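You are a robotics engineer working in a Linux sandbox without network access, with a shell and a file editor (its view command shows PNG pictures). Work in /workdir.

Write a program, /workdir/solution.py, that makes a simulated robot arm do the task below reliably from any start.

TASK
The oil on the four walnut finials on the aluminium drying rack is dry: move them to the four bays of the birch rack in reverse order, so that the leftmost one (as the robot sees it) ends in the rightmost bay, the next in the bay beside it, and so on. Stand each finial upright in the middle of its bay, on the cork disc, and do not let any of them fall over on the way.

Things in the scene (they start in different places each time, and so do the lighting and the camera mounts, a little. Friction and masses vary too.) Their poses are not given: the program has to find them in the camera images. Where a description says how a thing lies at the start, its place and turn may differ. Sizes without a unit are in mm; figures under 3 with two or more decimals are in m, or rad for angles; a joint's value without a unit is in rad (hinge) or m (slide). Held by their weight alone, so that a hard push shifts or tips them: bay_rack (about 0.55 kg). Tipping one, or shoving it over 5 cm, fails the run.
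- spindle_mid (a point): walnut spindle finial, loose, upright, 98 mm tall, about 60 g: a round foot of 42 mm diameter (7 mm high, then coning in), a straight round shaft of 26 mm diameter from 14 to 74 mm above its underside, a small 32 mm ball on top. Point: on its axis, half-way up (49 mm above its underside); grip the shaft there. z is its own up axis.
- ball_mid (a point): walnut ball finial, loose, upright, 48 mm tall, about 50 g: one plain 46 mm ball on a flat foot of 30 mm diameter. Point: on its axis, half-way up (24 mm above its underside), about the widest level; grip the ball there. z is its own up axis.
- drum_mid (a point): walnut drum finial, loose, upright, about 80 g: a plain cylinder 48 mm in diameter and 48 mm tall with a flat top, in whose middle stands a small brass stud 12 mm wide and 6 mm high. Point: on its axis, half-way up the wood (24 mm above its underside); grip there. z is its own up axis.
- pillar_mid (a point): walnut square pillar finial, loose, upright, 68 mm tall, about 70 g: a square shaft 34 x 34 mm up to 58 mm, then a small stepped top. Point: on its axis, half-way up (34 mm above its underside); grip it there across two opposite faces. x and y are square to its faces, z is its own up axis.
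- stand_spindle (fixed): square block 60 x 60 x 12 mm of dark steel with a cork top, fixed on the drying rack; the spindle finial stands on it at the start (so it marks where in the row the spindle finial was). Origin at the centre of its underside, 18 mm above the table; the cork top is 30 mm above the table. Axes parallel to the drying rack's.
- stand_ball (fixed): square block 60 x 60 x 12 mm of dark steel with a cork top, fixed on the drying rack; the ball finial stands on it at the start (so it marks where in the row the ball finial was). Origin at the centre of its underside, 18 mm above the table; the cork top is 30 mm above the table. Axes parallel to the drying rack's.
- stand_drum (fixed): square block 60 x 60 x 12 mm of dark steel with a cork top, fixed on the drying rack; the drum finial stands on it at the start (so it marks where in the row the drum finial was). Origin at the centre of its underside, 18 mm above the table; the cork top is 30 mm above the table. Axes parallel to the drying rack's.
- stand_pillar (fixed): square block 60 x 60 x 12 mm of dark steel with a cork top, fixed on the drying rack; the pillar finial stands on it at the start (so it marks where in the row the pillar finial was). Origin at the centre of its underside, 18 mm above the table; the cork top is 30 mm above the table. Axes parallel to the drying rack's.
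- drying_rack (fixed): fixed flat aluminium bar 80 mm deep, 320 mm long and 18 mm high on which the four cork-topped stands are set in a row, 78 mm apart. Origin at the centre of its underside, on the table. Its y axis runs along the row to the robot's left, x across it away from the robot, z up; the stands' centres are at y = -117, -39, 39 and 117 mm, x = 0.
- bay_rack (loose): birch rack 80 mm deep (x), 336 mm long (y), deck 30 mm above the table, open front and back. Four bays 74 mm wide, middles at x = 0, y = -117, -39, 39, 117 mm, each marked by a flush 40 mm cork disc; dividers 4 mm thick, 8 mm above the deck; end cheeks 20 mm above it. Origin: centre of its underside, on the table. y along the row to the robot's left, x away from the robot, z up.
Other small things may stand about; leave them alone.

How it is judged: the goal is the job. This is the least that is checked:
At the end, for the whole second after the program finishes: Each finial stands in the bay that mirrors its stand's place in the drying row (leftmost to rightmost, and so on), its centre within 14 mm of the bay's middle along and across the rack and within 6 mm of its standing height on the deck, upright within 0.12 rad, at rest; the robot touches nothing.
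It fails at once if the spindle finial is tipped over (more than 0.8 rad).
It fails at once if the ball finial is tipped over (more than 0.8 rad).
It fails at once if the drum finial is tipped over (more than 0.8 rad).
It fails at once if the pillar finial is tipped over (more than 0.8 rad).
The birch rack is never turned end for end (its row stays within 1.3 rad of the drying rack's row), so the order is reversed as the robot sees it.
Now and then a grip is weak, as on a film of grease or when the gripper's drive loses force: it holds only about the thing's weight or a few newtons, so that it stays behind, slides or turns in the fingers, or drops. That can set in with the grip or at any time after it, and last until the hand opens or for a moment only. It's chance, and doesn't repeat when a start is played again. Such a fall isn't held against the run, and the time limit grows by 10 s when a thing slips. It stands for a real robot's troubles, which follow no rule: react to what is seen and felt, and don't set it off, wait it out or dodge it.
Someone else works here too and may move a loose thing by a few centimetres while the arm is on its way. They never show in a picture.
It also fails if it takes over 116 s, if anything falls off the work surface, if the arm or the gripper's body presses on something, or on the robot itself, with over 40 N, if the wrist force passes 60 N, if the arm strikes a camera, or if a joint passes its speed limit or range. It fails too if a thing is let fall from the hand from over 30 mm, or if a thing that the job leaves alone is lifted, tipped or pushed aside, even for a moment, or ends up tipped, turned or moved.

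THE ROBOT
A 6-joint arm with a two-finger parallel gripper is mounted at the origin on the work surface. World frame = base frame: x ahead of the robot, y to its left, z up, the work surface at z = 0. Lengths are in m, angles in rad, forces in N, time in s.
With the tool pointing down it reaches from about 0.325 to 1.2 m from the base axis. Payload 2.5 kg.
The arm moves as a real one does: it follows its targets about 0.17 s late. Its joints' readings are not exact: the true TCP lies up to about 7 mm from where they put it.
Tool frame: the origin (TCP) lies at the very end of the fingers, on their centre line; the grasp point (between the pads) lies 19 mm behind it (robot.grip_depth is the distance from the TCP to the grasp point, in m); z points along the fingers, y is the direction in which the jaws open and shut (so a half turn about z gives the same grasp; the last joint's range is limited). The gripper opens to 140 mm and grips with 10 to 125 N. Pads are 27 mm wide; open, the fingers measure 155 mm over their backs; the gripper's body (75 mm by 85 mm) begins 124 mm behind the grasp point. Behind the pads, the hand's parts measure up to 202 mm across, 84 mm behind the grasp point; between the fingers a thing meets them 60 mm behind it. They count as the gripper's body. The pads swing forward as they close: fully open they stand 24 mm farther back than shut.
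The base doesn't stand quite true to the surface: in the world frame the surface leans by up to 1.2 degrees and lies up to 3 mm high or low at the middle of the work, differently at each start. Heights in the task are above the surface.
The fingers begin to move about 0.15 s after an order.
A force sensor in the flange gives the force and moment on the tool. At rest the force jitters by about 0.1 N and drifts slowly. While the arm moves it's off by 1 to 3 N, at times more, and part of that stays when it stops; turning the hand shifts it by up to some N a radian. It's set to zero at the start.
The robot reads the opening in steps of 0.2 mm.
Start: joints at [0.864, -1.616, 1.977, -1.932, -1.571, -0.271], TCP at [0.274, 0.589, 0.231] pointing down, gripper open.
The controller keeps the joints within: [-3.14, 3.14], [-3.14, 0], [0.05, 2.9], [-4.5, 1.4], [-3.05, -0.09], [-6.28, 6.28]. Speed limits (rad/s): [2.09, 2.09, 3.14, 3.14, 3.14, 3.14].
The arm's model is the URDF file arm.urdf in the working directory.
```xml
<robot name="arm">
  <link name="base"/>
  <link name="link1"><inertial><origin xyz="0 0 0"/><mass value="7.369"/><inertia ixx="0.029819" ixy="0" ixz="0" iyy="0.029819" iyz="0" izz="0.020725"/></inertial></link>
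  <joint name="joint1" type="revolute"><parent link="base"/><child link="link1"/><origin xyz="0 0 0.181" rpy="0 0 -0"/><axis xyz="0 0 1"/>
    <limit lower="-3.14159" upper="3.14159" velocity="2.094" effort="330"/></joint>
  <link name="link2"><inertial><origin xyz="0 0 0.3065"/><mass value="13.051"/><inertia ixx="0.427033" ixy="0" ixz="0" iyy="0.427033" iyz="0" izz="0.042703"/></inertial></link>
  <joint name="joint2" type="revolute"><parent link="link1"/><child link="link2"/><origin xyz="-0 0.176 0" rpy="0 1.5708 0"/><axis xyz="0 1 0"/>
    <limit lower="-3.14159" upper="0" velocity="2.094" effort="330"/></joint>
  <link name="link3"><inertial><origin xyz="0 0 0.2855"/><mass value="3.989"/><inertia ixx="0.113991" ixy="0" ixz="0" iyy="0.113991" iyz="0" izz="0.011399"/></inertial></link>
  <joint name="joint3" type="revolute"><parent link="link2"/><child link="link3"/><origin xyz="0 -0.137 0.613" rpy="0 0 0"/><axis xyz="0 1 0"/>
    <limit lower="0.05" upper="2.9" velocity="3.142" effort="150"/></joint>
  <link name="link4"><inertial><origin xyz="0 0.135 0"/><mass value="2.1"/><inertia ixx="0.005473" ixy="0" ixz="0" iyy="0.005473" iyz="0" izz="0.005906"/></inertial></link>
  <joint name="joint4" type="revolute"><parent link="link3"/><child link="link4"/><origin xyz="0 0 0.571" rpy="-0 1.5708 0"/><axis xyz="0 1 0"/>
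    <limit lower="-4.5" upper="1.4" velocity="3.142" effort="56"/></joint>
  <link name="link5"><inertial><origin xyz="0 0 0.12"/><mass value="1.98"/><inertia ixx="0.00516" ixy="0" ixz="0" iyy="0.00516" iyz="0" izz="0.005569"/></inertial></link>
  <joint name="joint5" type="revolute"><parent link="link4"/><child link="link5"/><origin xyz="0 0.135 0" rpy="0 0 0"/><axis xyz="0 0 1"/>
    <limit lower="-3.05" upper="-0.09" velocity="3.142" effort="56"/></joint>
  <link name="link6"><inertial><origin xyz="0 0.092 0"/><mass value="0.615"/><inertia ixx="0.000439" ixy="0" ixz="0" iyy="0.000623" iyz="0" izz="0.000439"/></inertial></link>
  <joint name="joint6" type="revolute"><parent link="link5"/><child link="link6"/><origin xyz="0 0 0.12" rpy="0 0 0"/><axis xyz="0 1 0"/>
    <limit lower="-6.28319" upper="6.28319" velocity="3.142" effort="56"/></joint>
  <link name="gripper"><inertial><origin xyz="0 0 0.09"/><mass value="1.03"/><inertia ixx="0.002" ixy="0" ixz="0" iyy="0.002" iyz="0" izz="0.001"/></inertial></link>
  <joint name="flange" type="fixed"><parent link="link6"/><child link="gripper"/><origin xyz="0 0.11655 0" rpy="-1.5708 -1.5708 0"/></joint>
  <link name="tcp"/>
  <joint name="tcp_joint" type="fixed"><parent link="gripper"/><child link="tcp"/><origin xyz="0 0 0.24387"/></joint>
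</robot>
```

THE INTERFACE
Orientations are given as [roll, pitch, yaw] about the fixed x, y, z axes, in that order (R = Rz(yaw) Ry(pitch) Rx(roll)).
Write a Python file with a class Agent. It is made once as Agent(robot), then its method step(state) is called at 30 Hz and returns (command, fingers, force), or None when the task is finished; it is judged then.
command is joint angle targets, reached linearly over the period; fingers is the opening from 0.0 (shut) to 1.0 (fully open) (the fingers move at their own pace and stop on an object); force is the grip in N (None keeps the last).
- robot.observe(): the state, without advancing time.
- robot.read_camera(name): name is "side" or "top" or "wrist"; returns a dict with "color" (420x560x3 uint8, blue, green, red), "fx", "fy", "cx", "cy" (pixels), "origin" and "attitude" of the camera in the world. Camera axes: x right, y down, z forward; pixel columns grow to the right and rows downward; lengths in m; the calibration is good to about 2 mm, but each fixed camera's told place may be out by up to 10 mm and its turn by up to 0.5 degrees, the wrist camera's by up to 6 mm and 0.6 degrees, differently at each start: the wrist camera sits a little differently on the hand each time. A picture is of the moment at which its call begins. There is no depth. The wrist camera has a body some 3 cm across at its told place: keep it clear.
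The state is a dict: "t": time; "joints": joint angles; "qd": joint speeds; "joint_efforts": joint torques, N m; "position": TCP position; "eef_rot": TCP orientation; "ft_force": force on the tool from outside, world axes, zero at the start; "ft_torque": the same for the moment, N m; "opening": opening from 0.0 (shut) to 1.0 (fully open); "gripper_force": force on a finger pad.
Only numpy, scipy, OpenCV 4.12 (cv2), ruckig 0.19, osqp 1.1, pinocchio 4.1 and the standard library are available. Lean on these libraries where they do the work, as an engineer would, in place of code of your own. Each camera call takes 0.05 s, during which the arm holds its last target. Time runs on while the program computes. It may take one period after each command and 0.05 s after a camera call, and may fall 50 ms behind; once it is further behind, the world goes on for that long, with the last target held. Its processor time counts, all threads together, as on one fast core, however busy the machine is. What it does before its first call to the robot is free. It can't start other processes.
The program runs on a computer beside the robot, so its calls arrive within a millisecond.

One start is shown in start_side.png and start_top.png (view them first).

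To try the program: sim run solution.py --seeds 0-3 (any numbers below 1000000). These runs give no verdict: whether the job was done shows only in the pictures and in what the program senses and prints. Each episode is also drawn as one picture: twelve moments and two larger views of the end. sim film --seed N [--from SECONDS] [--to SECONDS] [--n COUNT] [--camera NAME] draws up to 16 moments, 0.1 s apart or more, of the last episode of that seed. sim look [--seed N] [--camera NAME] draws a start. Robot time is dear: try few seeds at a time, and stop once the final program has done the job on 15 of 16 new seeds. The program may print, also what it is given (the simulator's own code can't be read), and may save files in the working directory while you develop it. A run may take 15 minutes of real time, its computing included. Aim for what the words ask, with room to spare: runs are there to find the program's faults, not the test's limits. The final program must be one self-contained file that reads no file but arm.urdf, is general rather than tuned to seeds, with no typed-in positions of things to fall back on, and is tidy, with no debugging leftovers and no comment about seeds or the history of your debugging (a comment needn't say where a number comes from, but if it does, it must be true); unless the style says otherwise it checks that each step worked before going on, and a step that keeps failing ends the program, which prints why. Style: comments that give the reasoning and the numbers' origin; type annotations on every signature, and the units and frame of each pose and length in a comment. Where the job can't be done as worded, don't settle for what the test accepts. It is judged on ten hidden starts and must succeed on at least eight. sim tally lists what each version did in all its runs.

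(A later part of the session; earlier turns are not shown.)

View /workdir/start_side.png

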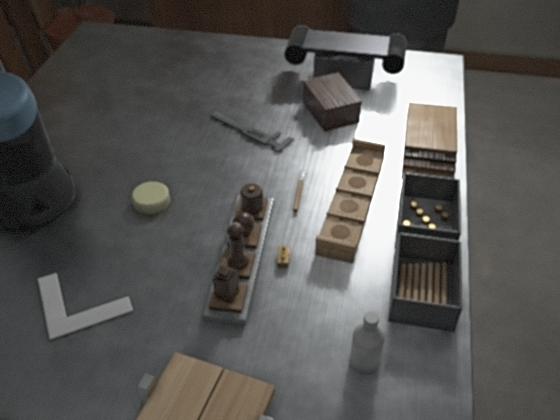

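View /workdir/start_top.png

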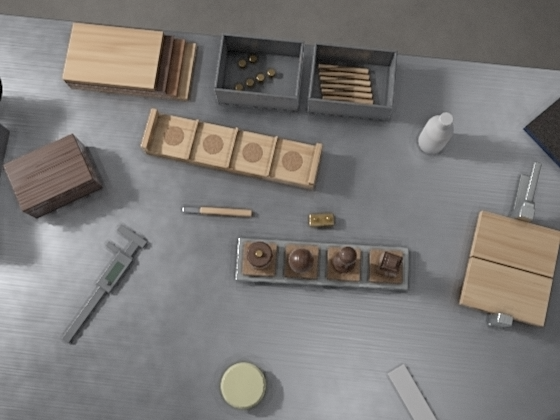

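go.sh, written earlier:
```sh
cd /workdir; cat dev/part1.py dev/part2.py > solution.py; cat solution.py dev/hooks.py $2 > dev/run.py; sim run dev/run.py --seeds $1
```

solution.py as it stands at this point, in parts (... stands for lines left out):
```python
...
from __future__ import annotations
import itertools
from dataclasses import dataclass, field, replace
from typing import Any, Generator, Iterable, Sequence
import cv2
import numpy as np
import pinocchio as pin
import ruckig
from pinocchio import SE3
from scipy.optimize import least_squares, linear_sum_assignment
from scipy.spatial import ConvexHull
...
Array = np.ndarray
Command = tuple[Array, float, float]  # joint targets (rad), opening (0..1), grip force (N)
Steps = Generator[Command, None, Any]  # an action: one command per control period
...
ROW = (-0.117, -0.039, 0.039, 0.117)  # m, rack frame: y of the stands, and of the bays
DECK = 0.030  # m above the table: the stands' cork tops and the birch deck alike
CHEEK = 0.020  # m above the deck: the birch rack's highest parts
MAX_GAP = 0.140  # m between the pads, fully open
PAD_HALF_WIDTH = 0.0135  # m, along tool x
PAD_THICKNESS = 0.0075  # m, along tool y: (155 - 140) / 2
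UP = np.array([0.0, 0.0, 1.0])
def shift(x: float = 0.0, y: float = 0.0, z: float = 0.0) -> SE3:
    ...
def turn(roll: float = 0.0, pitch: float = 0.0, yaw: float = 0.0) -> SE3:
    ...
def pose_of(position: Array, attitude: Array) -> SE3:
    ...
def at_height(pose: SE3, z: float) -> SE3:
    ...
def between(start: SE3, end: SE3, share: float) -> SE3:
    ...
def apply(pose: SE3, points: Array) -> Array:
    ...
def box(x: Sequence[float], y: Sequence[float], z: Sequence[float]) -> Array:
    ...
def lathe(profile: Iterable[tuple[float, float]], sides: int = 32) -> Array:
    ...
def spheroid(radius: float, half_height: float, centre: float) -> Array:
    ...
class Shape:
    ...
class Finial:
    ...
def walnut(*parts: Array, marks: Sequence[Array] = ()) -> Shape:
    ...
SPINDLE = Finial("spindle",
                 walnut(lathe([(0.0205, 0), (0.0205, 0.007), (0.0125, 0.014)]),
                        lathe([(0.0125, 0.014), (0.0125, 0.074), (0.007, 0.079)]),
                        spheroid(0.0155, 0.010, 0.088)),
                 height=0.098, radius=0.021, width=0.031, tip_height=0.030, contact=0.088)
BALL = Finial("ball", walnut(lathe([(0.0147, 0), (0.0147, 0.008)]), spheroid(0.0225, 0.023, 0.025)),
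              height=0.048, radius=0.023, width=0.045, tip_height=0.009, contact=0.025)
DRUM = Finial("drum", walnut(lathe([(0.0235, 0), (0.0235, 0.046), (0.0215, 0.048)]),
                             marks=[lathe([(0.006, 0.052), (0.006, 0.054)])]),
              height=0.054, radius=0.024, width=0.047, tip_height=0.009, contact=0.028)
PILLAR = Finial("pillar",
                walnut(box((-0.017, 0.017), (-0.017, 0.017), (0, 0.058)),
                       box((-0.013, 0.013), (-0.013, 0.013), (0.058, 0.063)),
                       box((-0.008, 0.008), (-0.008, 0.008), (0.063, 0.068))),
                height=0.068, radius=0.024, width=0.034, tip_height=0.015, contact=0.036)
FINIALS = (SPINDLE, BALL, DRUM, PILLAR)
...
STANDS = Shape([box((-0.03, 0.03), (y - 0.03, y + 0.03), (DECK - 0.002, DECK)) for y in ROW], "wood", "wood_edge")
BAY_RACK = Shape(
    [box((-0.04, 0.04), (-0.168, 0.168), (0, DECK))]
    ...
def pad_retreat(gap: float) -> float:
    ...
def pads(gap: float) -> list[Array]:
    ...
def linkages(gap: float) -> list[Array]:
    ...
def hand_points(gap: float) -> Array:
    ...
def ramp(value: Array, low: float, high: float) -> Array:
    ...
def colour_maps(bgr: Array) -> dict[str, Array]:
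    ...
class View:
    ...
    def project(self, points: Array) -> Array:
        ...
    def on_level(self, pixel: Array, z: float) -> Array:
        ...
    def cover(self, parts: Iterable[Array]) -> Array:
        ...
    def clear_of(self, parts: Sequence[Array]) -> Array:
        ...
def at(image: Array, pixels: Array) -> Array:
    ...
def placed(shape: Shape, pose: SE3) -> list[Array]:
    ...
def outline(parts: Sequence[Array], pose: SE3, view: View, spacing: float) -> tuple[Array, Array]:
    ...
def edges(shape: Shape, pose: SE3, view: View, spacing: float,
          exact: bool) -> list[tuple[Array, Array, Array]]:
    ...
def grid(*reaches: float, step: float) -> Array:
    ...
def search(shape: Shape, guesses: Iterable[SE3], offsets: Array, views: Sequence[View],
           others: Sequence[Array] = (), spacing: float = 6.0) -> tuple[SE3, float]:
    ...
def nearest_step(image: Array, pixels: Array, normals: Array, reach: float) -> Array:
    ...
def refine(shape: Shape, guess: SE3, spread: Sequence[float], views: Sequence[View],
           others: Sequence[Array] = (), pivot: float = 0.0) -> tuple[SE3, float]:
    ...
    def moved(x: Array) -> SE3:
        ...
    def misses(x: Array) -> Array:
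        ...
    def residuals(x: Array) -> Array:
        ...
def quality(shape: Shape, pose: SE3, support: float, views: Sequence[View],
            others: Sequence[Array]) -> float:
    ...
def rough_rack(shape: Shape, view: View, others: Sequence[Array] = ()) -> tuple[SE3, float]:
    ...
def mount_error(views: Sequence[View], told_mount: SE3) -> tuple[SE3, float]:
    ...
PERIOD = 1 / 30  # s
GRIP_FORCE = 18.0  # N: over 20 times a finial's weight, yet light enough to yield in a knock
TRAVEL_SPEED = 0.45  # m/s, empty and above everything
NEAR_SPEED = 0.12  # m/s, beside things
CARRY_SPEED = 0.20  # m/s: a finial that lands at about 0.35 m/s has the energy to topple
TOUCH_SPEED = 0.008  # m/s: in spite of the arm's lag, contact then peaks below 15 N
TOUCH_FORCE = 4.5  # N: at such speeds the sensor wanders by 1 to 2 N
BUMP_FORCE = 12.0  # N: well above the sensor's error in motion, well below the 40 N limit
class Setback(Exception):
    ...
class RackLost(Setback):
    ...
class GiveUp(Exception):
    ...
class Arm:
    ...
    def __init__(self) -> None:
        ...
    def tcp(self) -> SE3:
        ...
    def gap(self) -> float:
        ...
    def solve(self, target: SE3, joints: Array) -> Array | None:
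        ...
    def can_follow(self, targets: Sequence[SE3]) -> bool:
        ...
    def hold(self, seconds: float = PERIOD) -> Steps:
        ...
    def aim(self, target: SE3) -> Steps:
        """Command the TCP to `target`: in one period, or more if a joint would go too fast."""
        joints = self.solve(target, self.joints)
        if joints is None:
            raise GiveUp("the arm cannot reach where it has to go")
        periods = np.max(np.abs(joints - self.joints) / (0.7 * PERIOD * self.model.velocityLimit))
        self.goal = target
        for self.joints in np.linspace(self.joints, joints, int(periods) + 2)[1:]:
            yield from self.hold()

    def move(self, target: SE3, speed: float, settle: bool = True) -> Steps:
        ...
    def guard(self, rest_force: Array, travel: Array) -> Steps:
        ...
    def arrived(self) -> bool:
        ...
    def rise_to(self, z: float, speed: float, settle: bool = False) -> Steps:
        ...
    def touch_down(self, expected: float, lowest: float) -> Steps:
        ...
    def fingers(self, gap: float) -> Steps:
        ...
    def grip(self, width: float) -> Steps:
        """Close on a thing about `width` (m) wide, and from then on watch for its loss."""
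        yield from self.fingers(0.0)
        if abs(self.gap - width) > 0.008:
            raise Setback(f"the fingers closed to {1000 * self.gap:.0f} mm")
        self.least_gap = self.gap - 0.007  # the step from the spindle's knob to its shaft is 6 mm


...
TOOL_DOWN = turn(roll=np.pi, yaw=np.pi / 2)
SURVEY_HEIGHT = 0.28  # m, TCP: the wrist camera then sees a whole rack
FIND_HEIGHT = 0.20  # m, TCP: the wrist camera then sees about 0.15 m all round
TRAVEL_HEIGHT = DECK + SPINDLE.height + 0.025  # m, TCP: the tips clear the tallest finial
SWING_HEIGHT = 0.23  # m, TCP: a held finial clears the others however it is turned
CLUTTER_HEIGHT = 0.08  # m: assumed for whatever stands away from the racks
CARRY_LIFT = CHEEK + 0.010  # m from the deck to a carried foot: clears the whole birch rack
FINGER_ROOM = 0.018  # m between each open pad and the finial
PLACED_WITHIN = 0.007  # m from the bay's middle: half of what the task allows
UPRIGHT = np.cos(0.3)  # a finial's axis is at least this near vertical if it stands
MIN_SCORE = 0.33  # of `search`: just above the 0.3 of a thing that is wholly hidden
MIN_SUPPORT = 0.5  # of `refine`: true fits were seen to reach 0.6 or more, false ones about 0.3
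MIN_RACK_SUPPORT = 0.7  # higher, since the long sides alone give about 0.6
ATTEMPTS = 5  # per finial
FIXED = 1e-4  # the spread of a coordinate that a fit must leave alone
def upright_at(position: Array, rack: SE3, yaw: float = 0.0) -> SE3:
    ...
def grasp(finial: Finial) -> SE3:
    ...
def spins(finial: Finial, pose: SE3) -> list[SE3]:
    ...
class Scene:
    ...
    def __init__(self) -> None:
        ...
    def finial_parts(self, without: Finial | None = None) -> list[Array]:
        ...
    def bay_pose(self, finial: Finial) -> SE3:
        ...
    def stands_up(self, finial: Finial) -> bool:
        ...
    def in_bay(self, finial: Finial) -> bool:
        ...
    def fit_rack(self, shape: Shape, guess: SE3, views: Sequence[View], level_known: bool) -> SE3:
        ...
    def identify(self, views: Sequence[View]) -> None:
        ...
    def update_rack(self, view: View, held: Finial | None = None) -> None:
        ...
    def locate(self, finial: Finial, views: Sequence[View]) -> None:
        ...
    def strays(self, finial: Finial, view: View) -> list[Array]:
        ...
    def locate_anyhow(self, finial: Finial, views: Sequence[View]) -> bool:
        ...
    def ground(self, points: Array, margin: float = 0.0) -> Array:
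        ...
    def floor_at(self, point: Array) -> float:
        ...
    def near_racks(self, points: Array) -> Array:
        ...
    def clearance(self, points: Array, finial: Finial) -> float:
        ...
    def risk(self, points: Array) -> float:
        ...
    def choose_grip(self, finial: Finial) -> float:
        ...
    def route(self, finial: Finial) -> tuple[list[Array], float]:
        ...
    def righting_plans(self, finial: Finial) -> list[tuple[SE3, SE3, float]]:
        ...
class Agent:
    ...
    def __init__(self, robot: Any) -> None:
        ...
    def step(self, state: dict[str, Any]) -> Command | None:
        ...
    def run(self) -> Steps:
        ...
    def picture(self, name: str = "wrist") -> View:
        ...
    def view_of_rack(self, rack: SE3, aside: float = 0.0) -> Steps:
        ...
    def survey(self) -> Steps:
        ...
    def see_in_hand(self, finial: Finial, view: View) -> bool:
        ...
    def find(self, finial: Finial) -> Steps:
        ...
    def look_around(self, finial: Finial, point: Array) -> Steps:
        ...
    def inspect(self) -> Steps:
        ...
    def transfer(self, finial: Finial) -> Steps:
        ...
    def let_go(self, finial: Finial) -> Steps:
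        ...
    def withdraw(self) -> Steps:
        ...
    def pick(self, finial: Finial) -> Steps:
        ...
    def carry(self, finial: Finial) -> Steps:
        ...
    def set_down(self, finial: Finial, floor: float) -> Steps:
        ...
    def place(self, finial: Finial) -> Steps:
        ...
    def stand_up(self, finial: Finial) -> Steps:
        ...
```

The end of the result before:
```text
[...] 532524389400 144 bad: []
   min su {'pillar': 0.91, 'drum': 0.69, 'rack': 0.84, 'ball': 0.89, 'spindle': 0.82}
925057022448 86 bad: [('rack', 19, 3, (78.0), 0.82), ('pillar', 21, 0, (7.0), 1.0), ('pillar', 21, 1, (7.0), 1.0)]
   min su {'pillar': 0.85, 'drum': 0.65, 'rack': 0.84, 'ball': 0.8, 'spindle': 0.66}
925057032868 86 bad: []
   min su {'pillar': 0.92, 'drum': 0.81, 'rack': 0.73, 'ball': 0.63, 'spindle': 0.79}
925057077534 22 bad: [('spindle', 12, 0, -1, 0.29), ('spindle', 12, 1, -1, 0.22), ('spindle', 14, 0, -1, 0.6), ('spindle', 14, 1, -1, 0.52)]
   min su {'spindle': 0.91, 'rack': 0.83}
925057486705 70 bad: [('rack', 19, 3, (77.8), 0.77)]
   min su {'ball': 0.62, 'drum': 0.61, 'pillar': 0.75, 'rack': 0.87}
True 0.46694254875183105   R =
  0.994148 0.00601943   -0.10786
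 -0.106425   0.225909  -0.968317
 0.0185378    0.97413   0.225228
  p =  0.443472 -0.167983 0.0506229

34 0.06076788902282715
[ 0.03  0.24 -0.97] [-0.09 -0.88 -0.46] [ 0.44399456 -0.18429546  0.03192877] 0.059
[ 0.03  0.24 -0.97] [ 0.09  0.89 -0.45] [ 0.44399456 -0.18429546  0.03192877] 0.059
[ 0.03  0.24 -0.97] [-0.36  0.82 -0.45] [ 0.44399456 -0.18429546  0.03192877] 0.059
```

```bash
cd /workdir; python3 - <<'E'
s=open('dev/part2.py').read()
s=s.replace('''        for self.joints in np.linspace(self.joints, joints, int(periods) + 2)[1:]:
''','''        for stage in np.linspace(self.joints, joints, int(periods) + 2)[1:]:
            self.joints = stage
''').replace("abs(self.gap - width) > 0.008","abs(self.gap - width) > 0.009")
open('dev/part2.py','w').write(s)
E
bash dev/go.sh 5-8; grep -h touch $(ls data/r_*.txt|tail -4)
```

```text
seed 5: ran (55.13 s, 2.31 s of it while the program computed)
  peaks (forces smoothed over 0.04 s; joint_speed as a share of its limit): {'wrist_N': 15.98, 'joint_speed': 0.52}
  printed:
    Done: all four finials stand in their bays.
    force dips []
    1799217494659817774 mount [-6.2 -1.8 -3.6] {'drum': (3, [-0.6, -1.1, -0.0]), 'pillar': (2, [-0.4, -0.3, -0.0]), 'ball': (1, [1.6, -1.3, -0.0]), 'spindle': (0, [-0.2, -4.5, 0.0])}
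seed 6: ran (55.64 s, 2.23 s of it while the program computed)
  peaks (forces smoothed over 0.04 s; joint_speed as a share of its limit): {'wrist_N': 10.37, 'joint_speed': 0.38}
  printed:
    Done: all four finials stand in their bays.
    force dips []
    1799217494632603576 mount [-1.7 -2.2  3.2] {'spindle': (3, [-0.4, -0.4, -0.0]), 'ball': (2, [-0.1, -0.7, -0.0]), 'pillar': (1, [0.5, 1.3, -0.0]), 'drum': (0, [0.2, -1.6, 0.0])}
seed 7: ran (54.79 s, 2.41 s of it while the program computed)
  peaks (forces smoothed over 0.04 s; joint_speed as a share of its limit): {'wrist_N': 12.93, 'joint_speed': 0.52}
  printed:
    Done: all four finials stand in their bays.
    force dips []
    1799217495094066207 mount [-1.4  0.8  0.1] {'ball': (3, [0.4, -1.2, -0.0]), 'pillar': (2, [-1.2, -0.8, -0.0]), 'spindle': (1, [-0.6, -0.4, -0.0]), 'drum': (0, [0.2, -0.7, 0.0])}
seed 8: ran (57.29 s, 2.09 s of it while the program computed)
  peaks (forces smoothed over 0.04 s; joint_speed as a share of its limit): {'wrist_N': 10.95, 'joint_speed': 0.41}; upsets: ['bay_rack was moved 16 mm at 12.8 s']
  printed:
    Done: all four finials stand in their bays.
    force dips []
    1799217495882332736 mount [-0.1  1.4 -0.4] {'spindle': (3, [0.2, 0.5, -0.0]), 'ball': (2, [0.3, -0.1, 0.0]), 'drum': (1, [0.4, -0.3, -0.0]), 'pillar': (0, [0.3, -0.8, -0.0])}
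seed 5 drawn, picture: /workdir/pics/film_16_5.png
seed 6 drawn, picture: /workdir/pics/film_16_6.png
seed 7 drawn, picture: /workdir/pics/film_16_7.png
seed 8 drawn, picture: /workdir/pics/film_16_8.png
4 run
 17.0 touch at 0.3 over expected; 6.3 over lowest
 28.0 touch at 0.3 over expected; 6.3 over lowest
 39.1 touch at 0.5 over expected; 6.5 over lowest
 51.5 touch at 0.5 over expected; 6.5 over lowest
 17.2 touch at -5.6 over expected; 0.4 over lowest
 27.5 touch at 3.8 over expected; 9.8 over lowest
 38.6 touch at 1.1 over expected; 7.1 over lowest
 50.8 touch at 1.6 over expected; 7.6 over lowest
 16.9 touch at -0.7 over expected; 5.3 over lowest
 27.6 touch at 0.2 over expected; 6.2 over lowest
 38.2 touch at 1.2 over expected; 7.2 over lowest
 50.5 touch at 2.3 over expected; 8.3 over lowest
 18.0 touch at -0.2 over expected; 5.8 over lowest
 30.6 touch at -0.4 over expected; 5.6 over lowest
 41.8 touch at -0.6 over expected; 5.4 over lowest
 53.1 touch at -1.0 over expected; 5.0 over lowest
```

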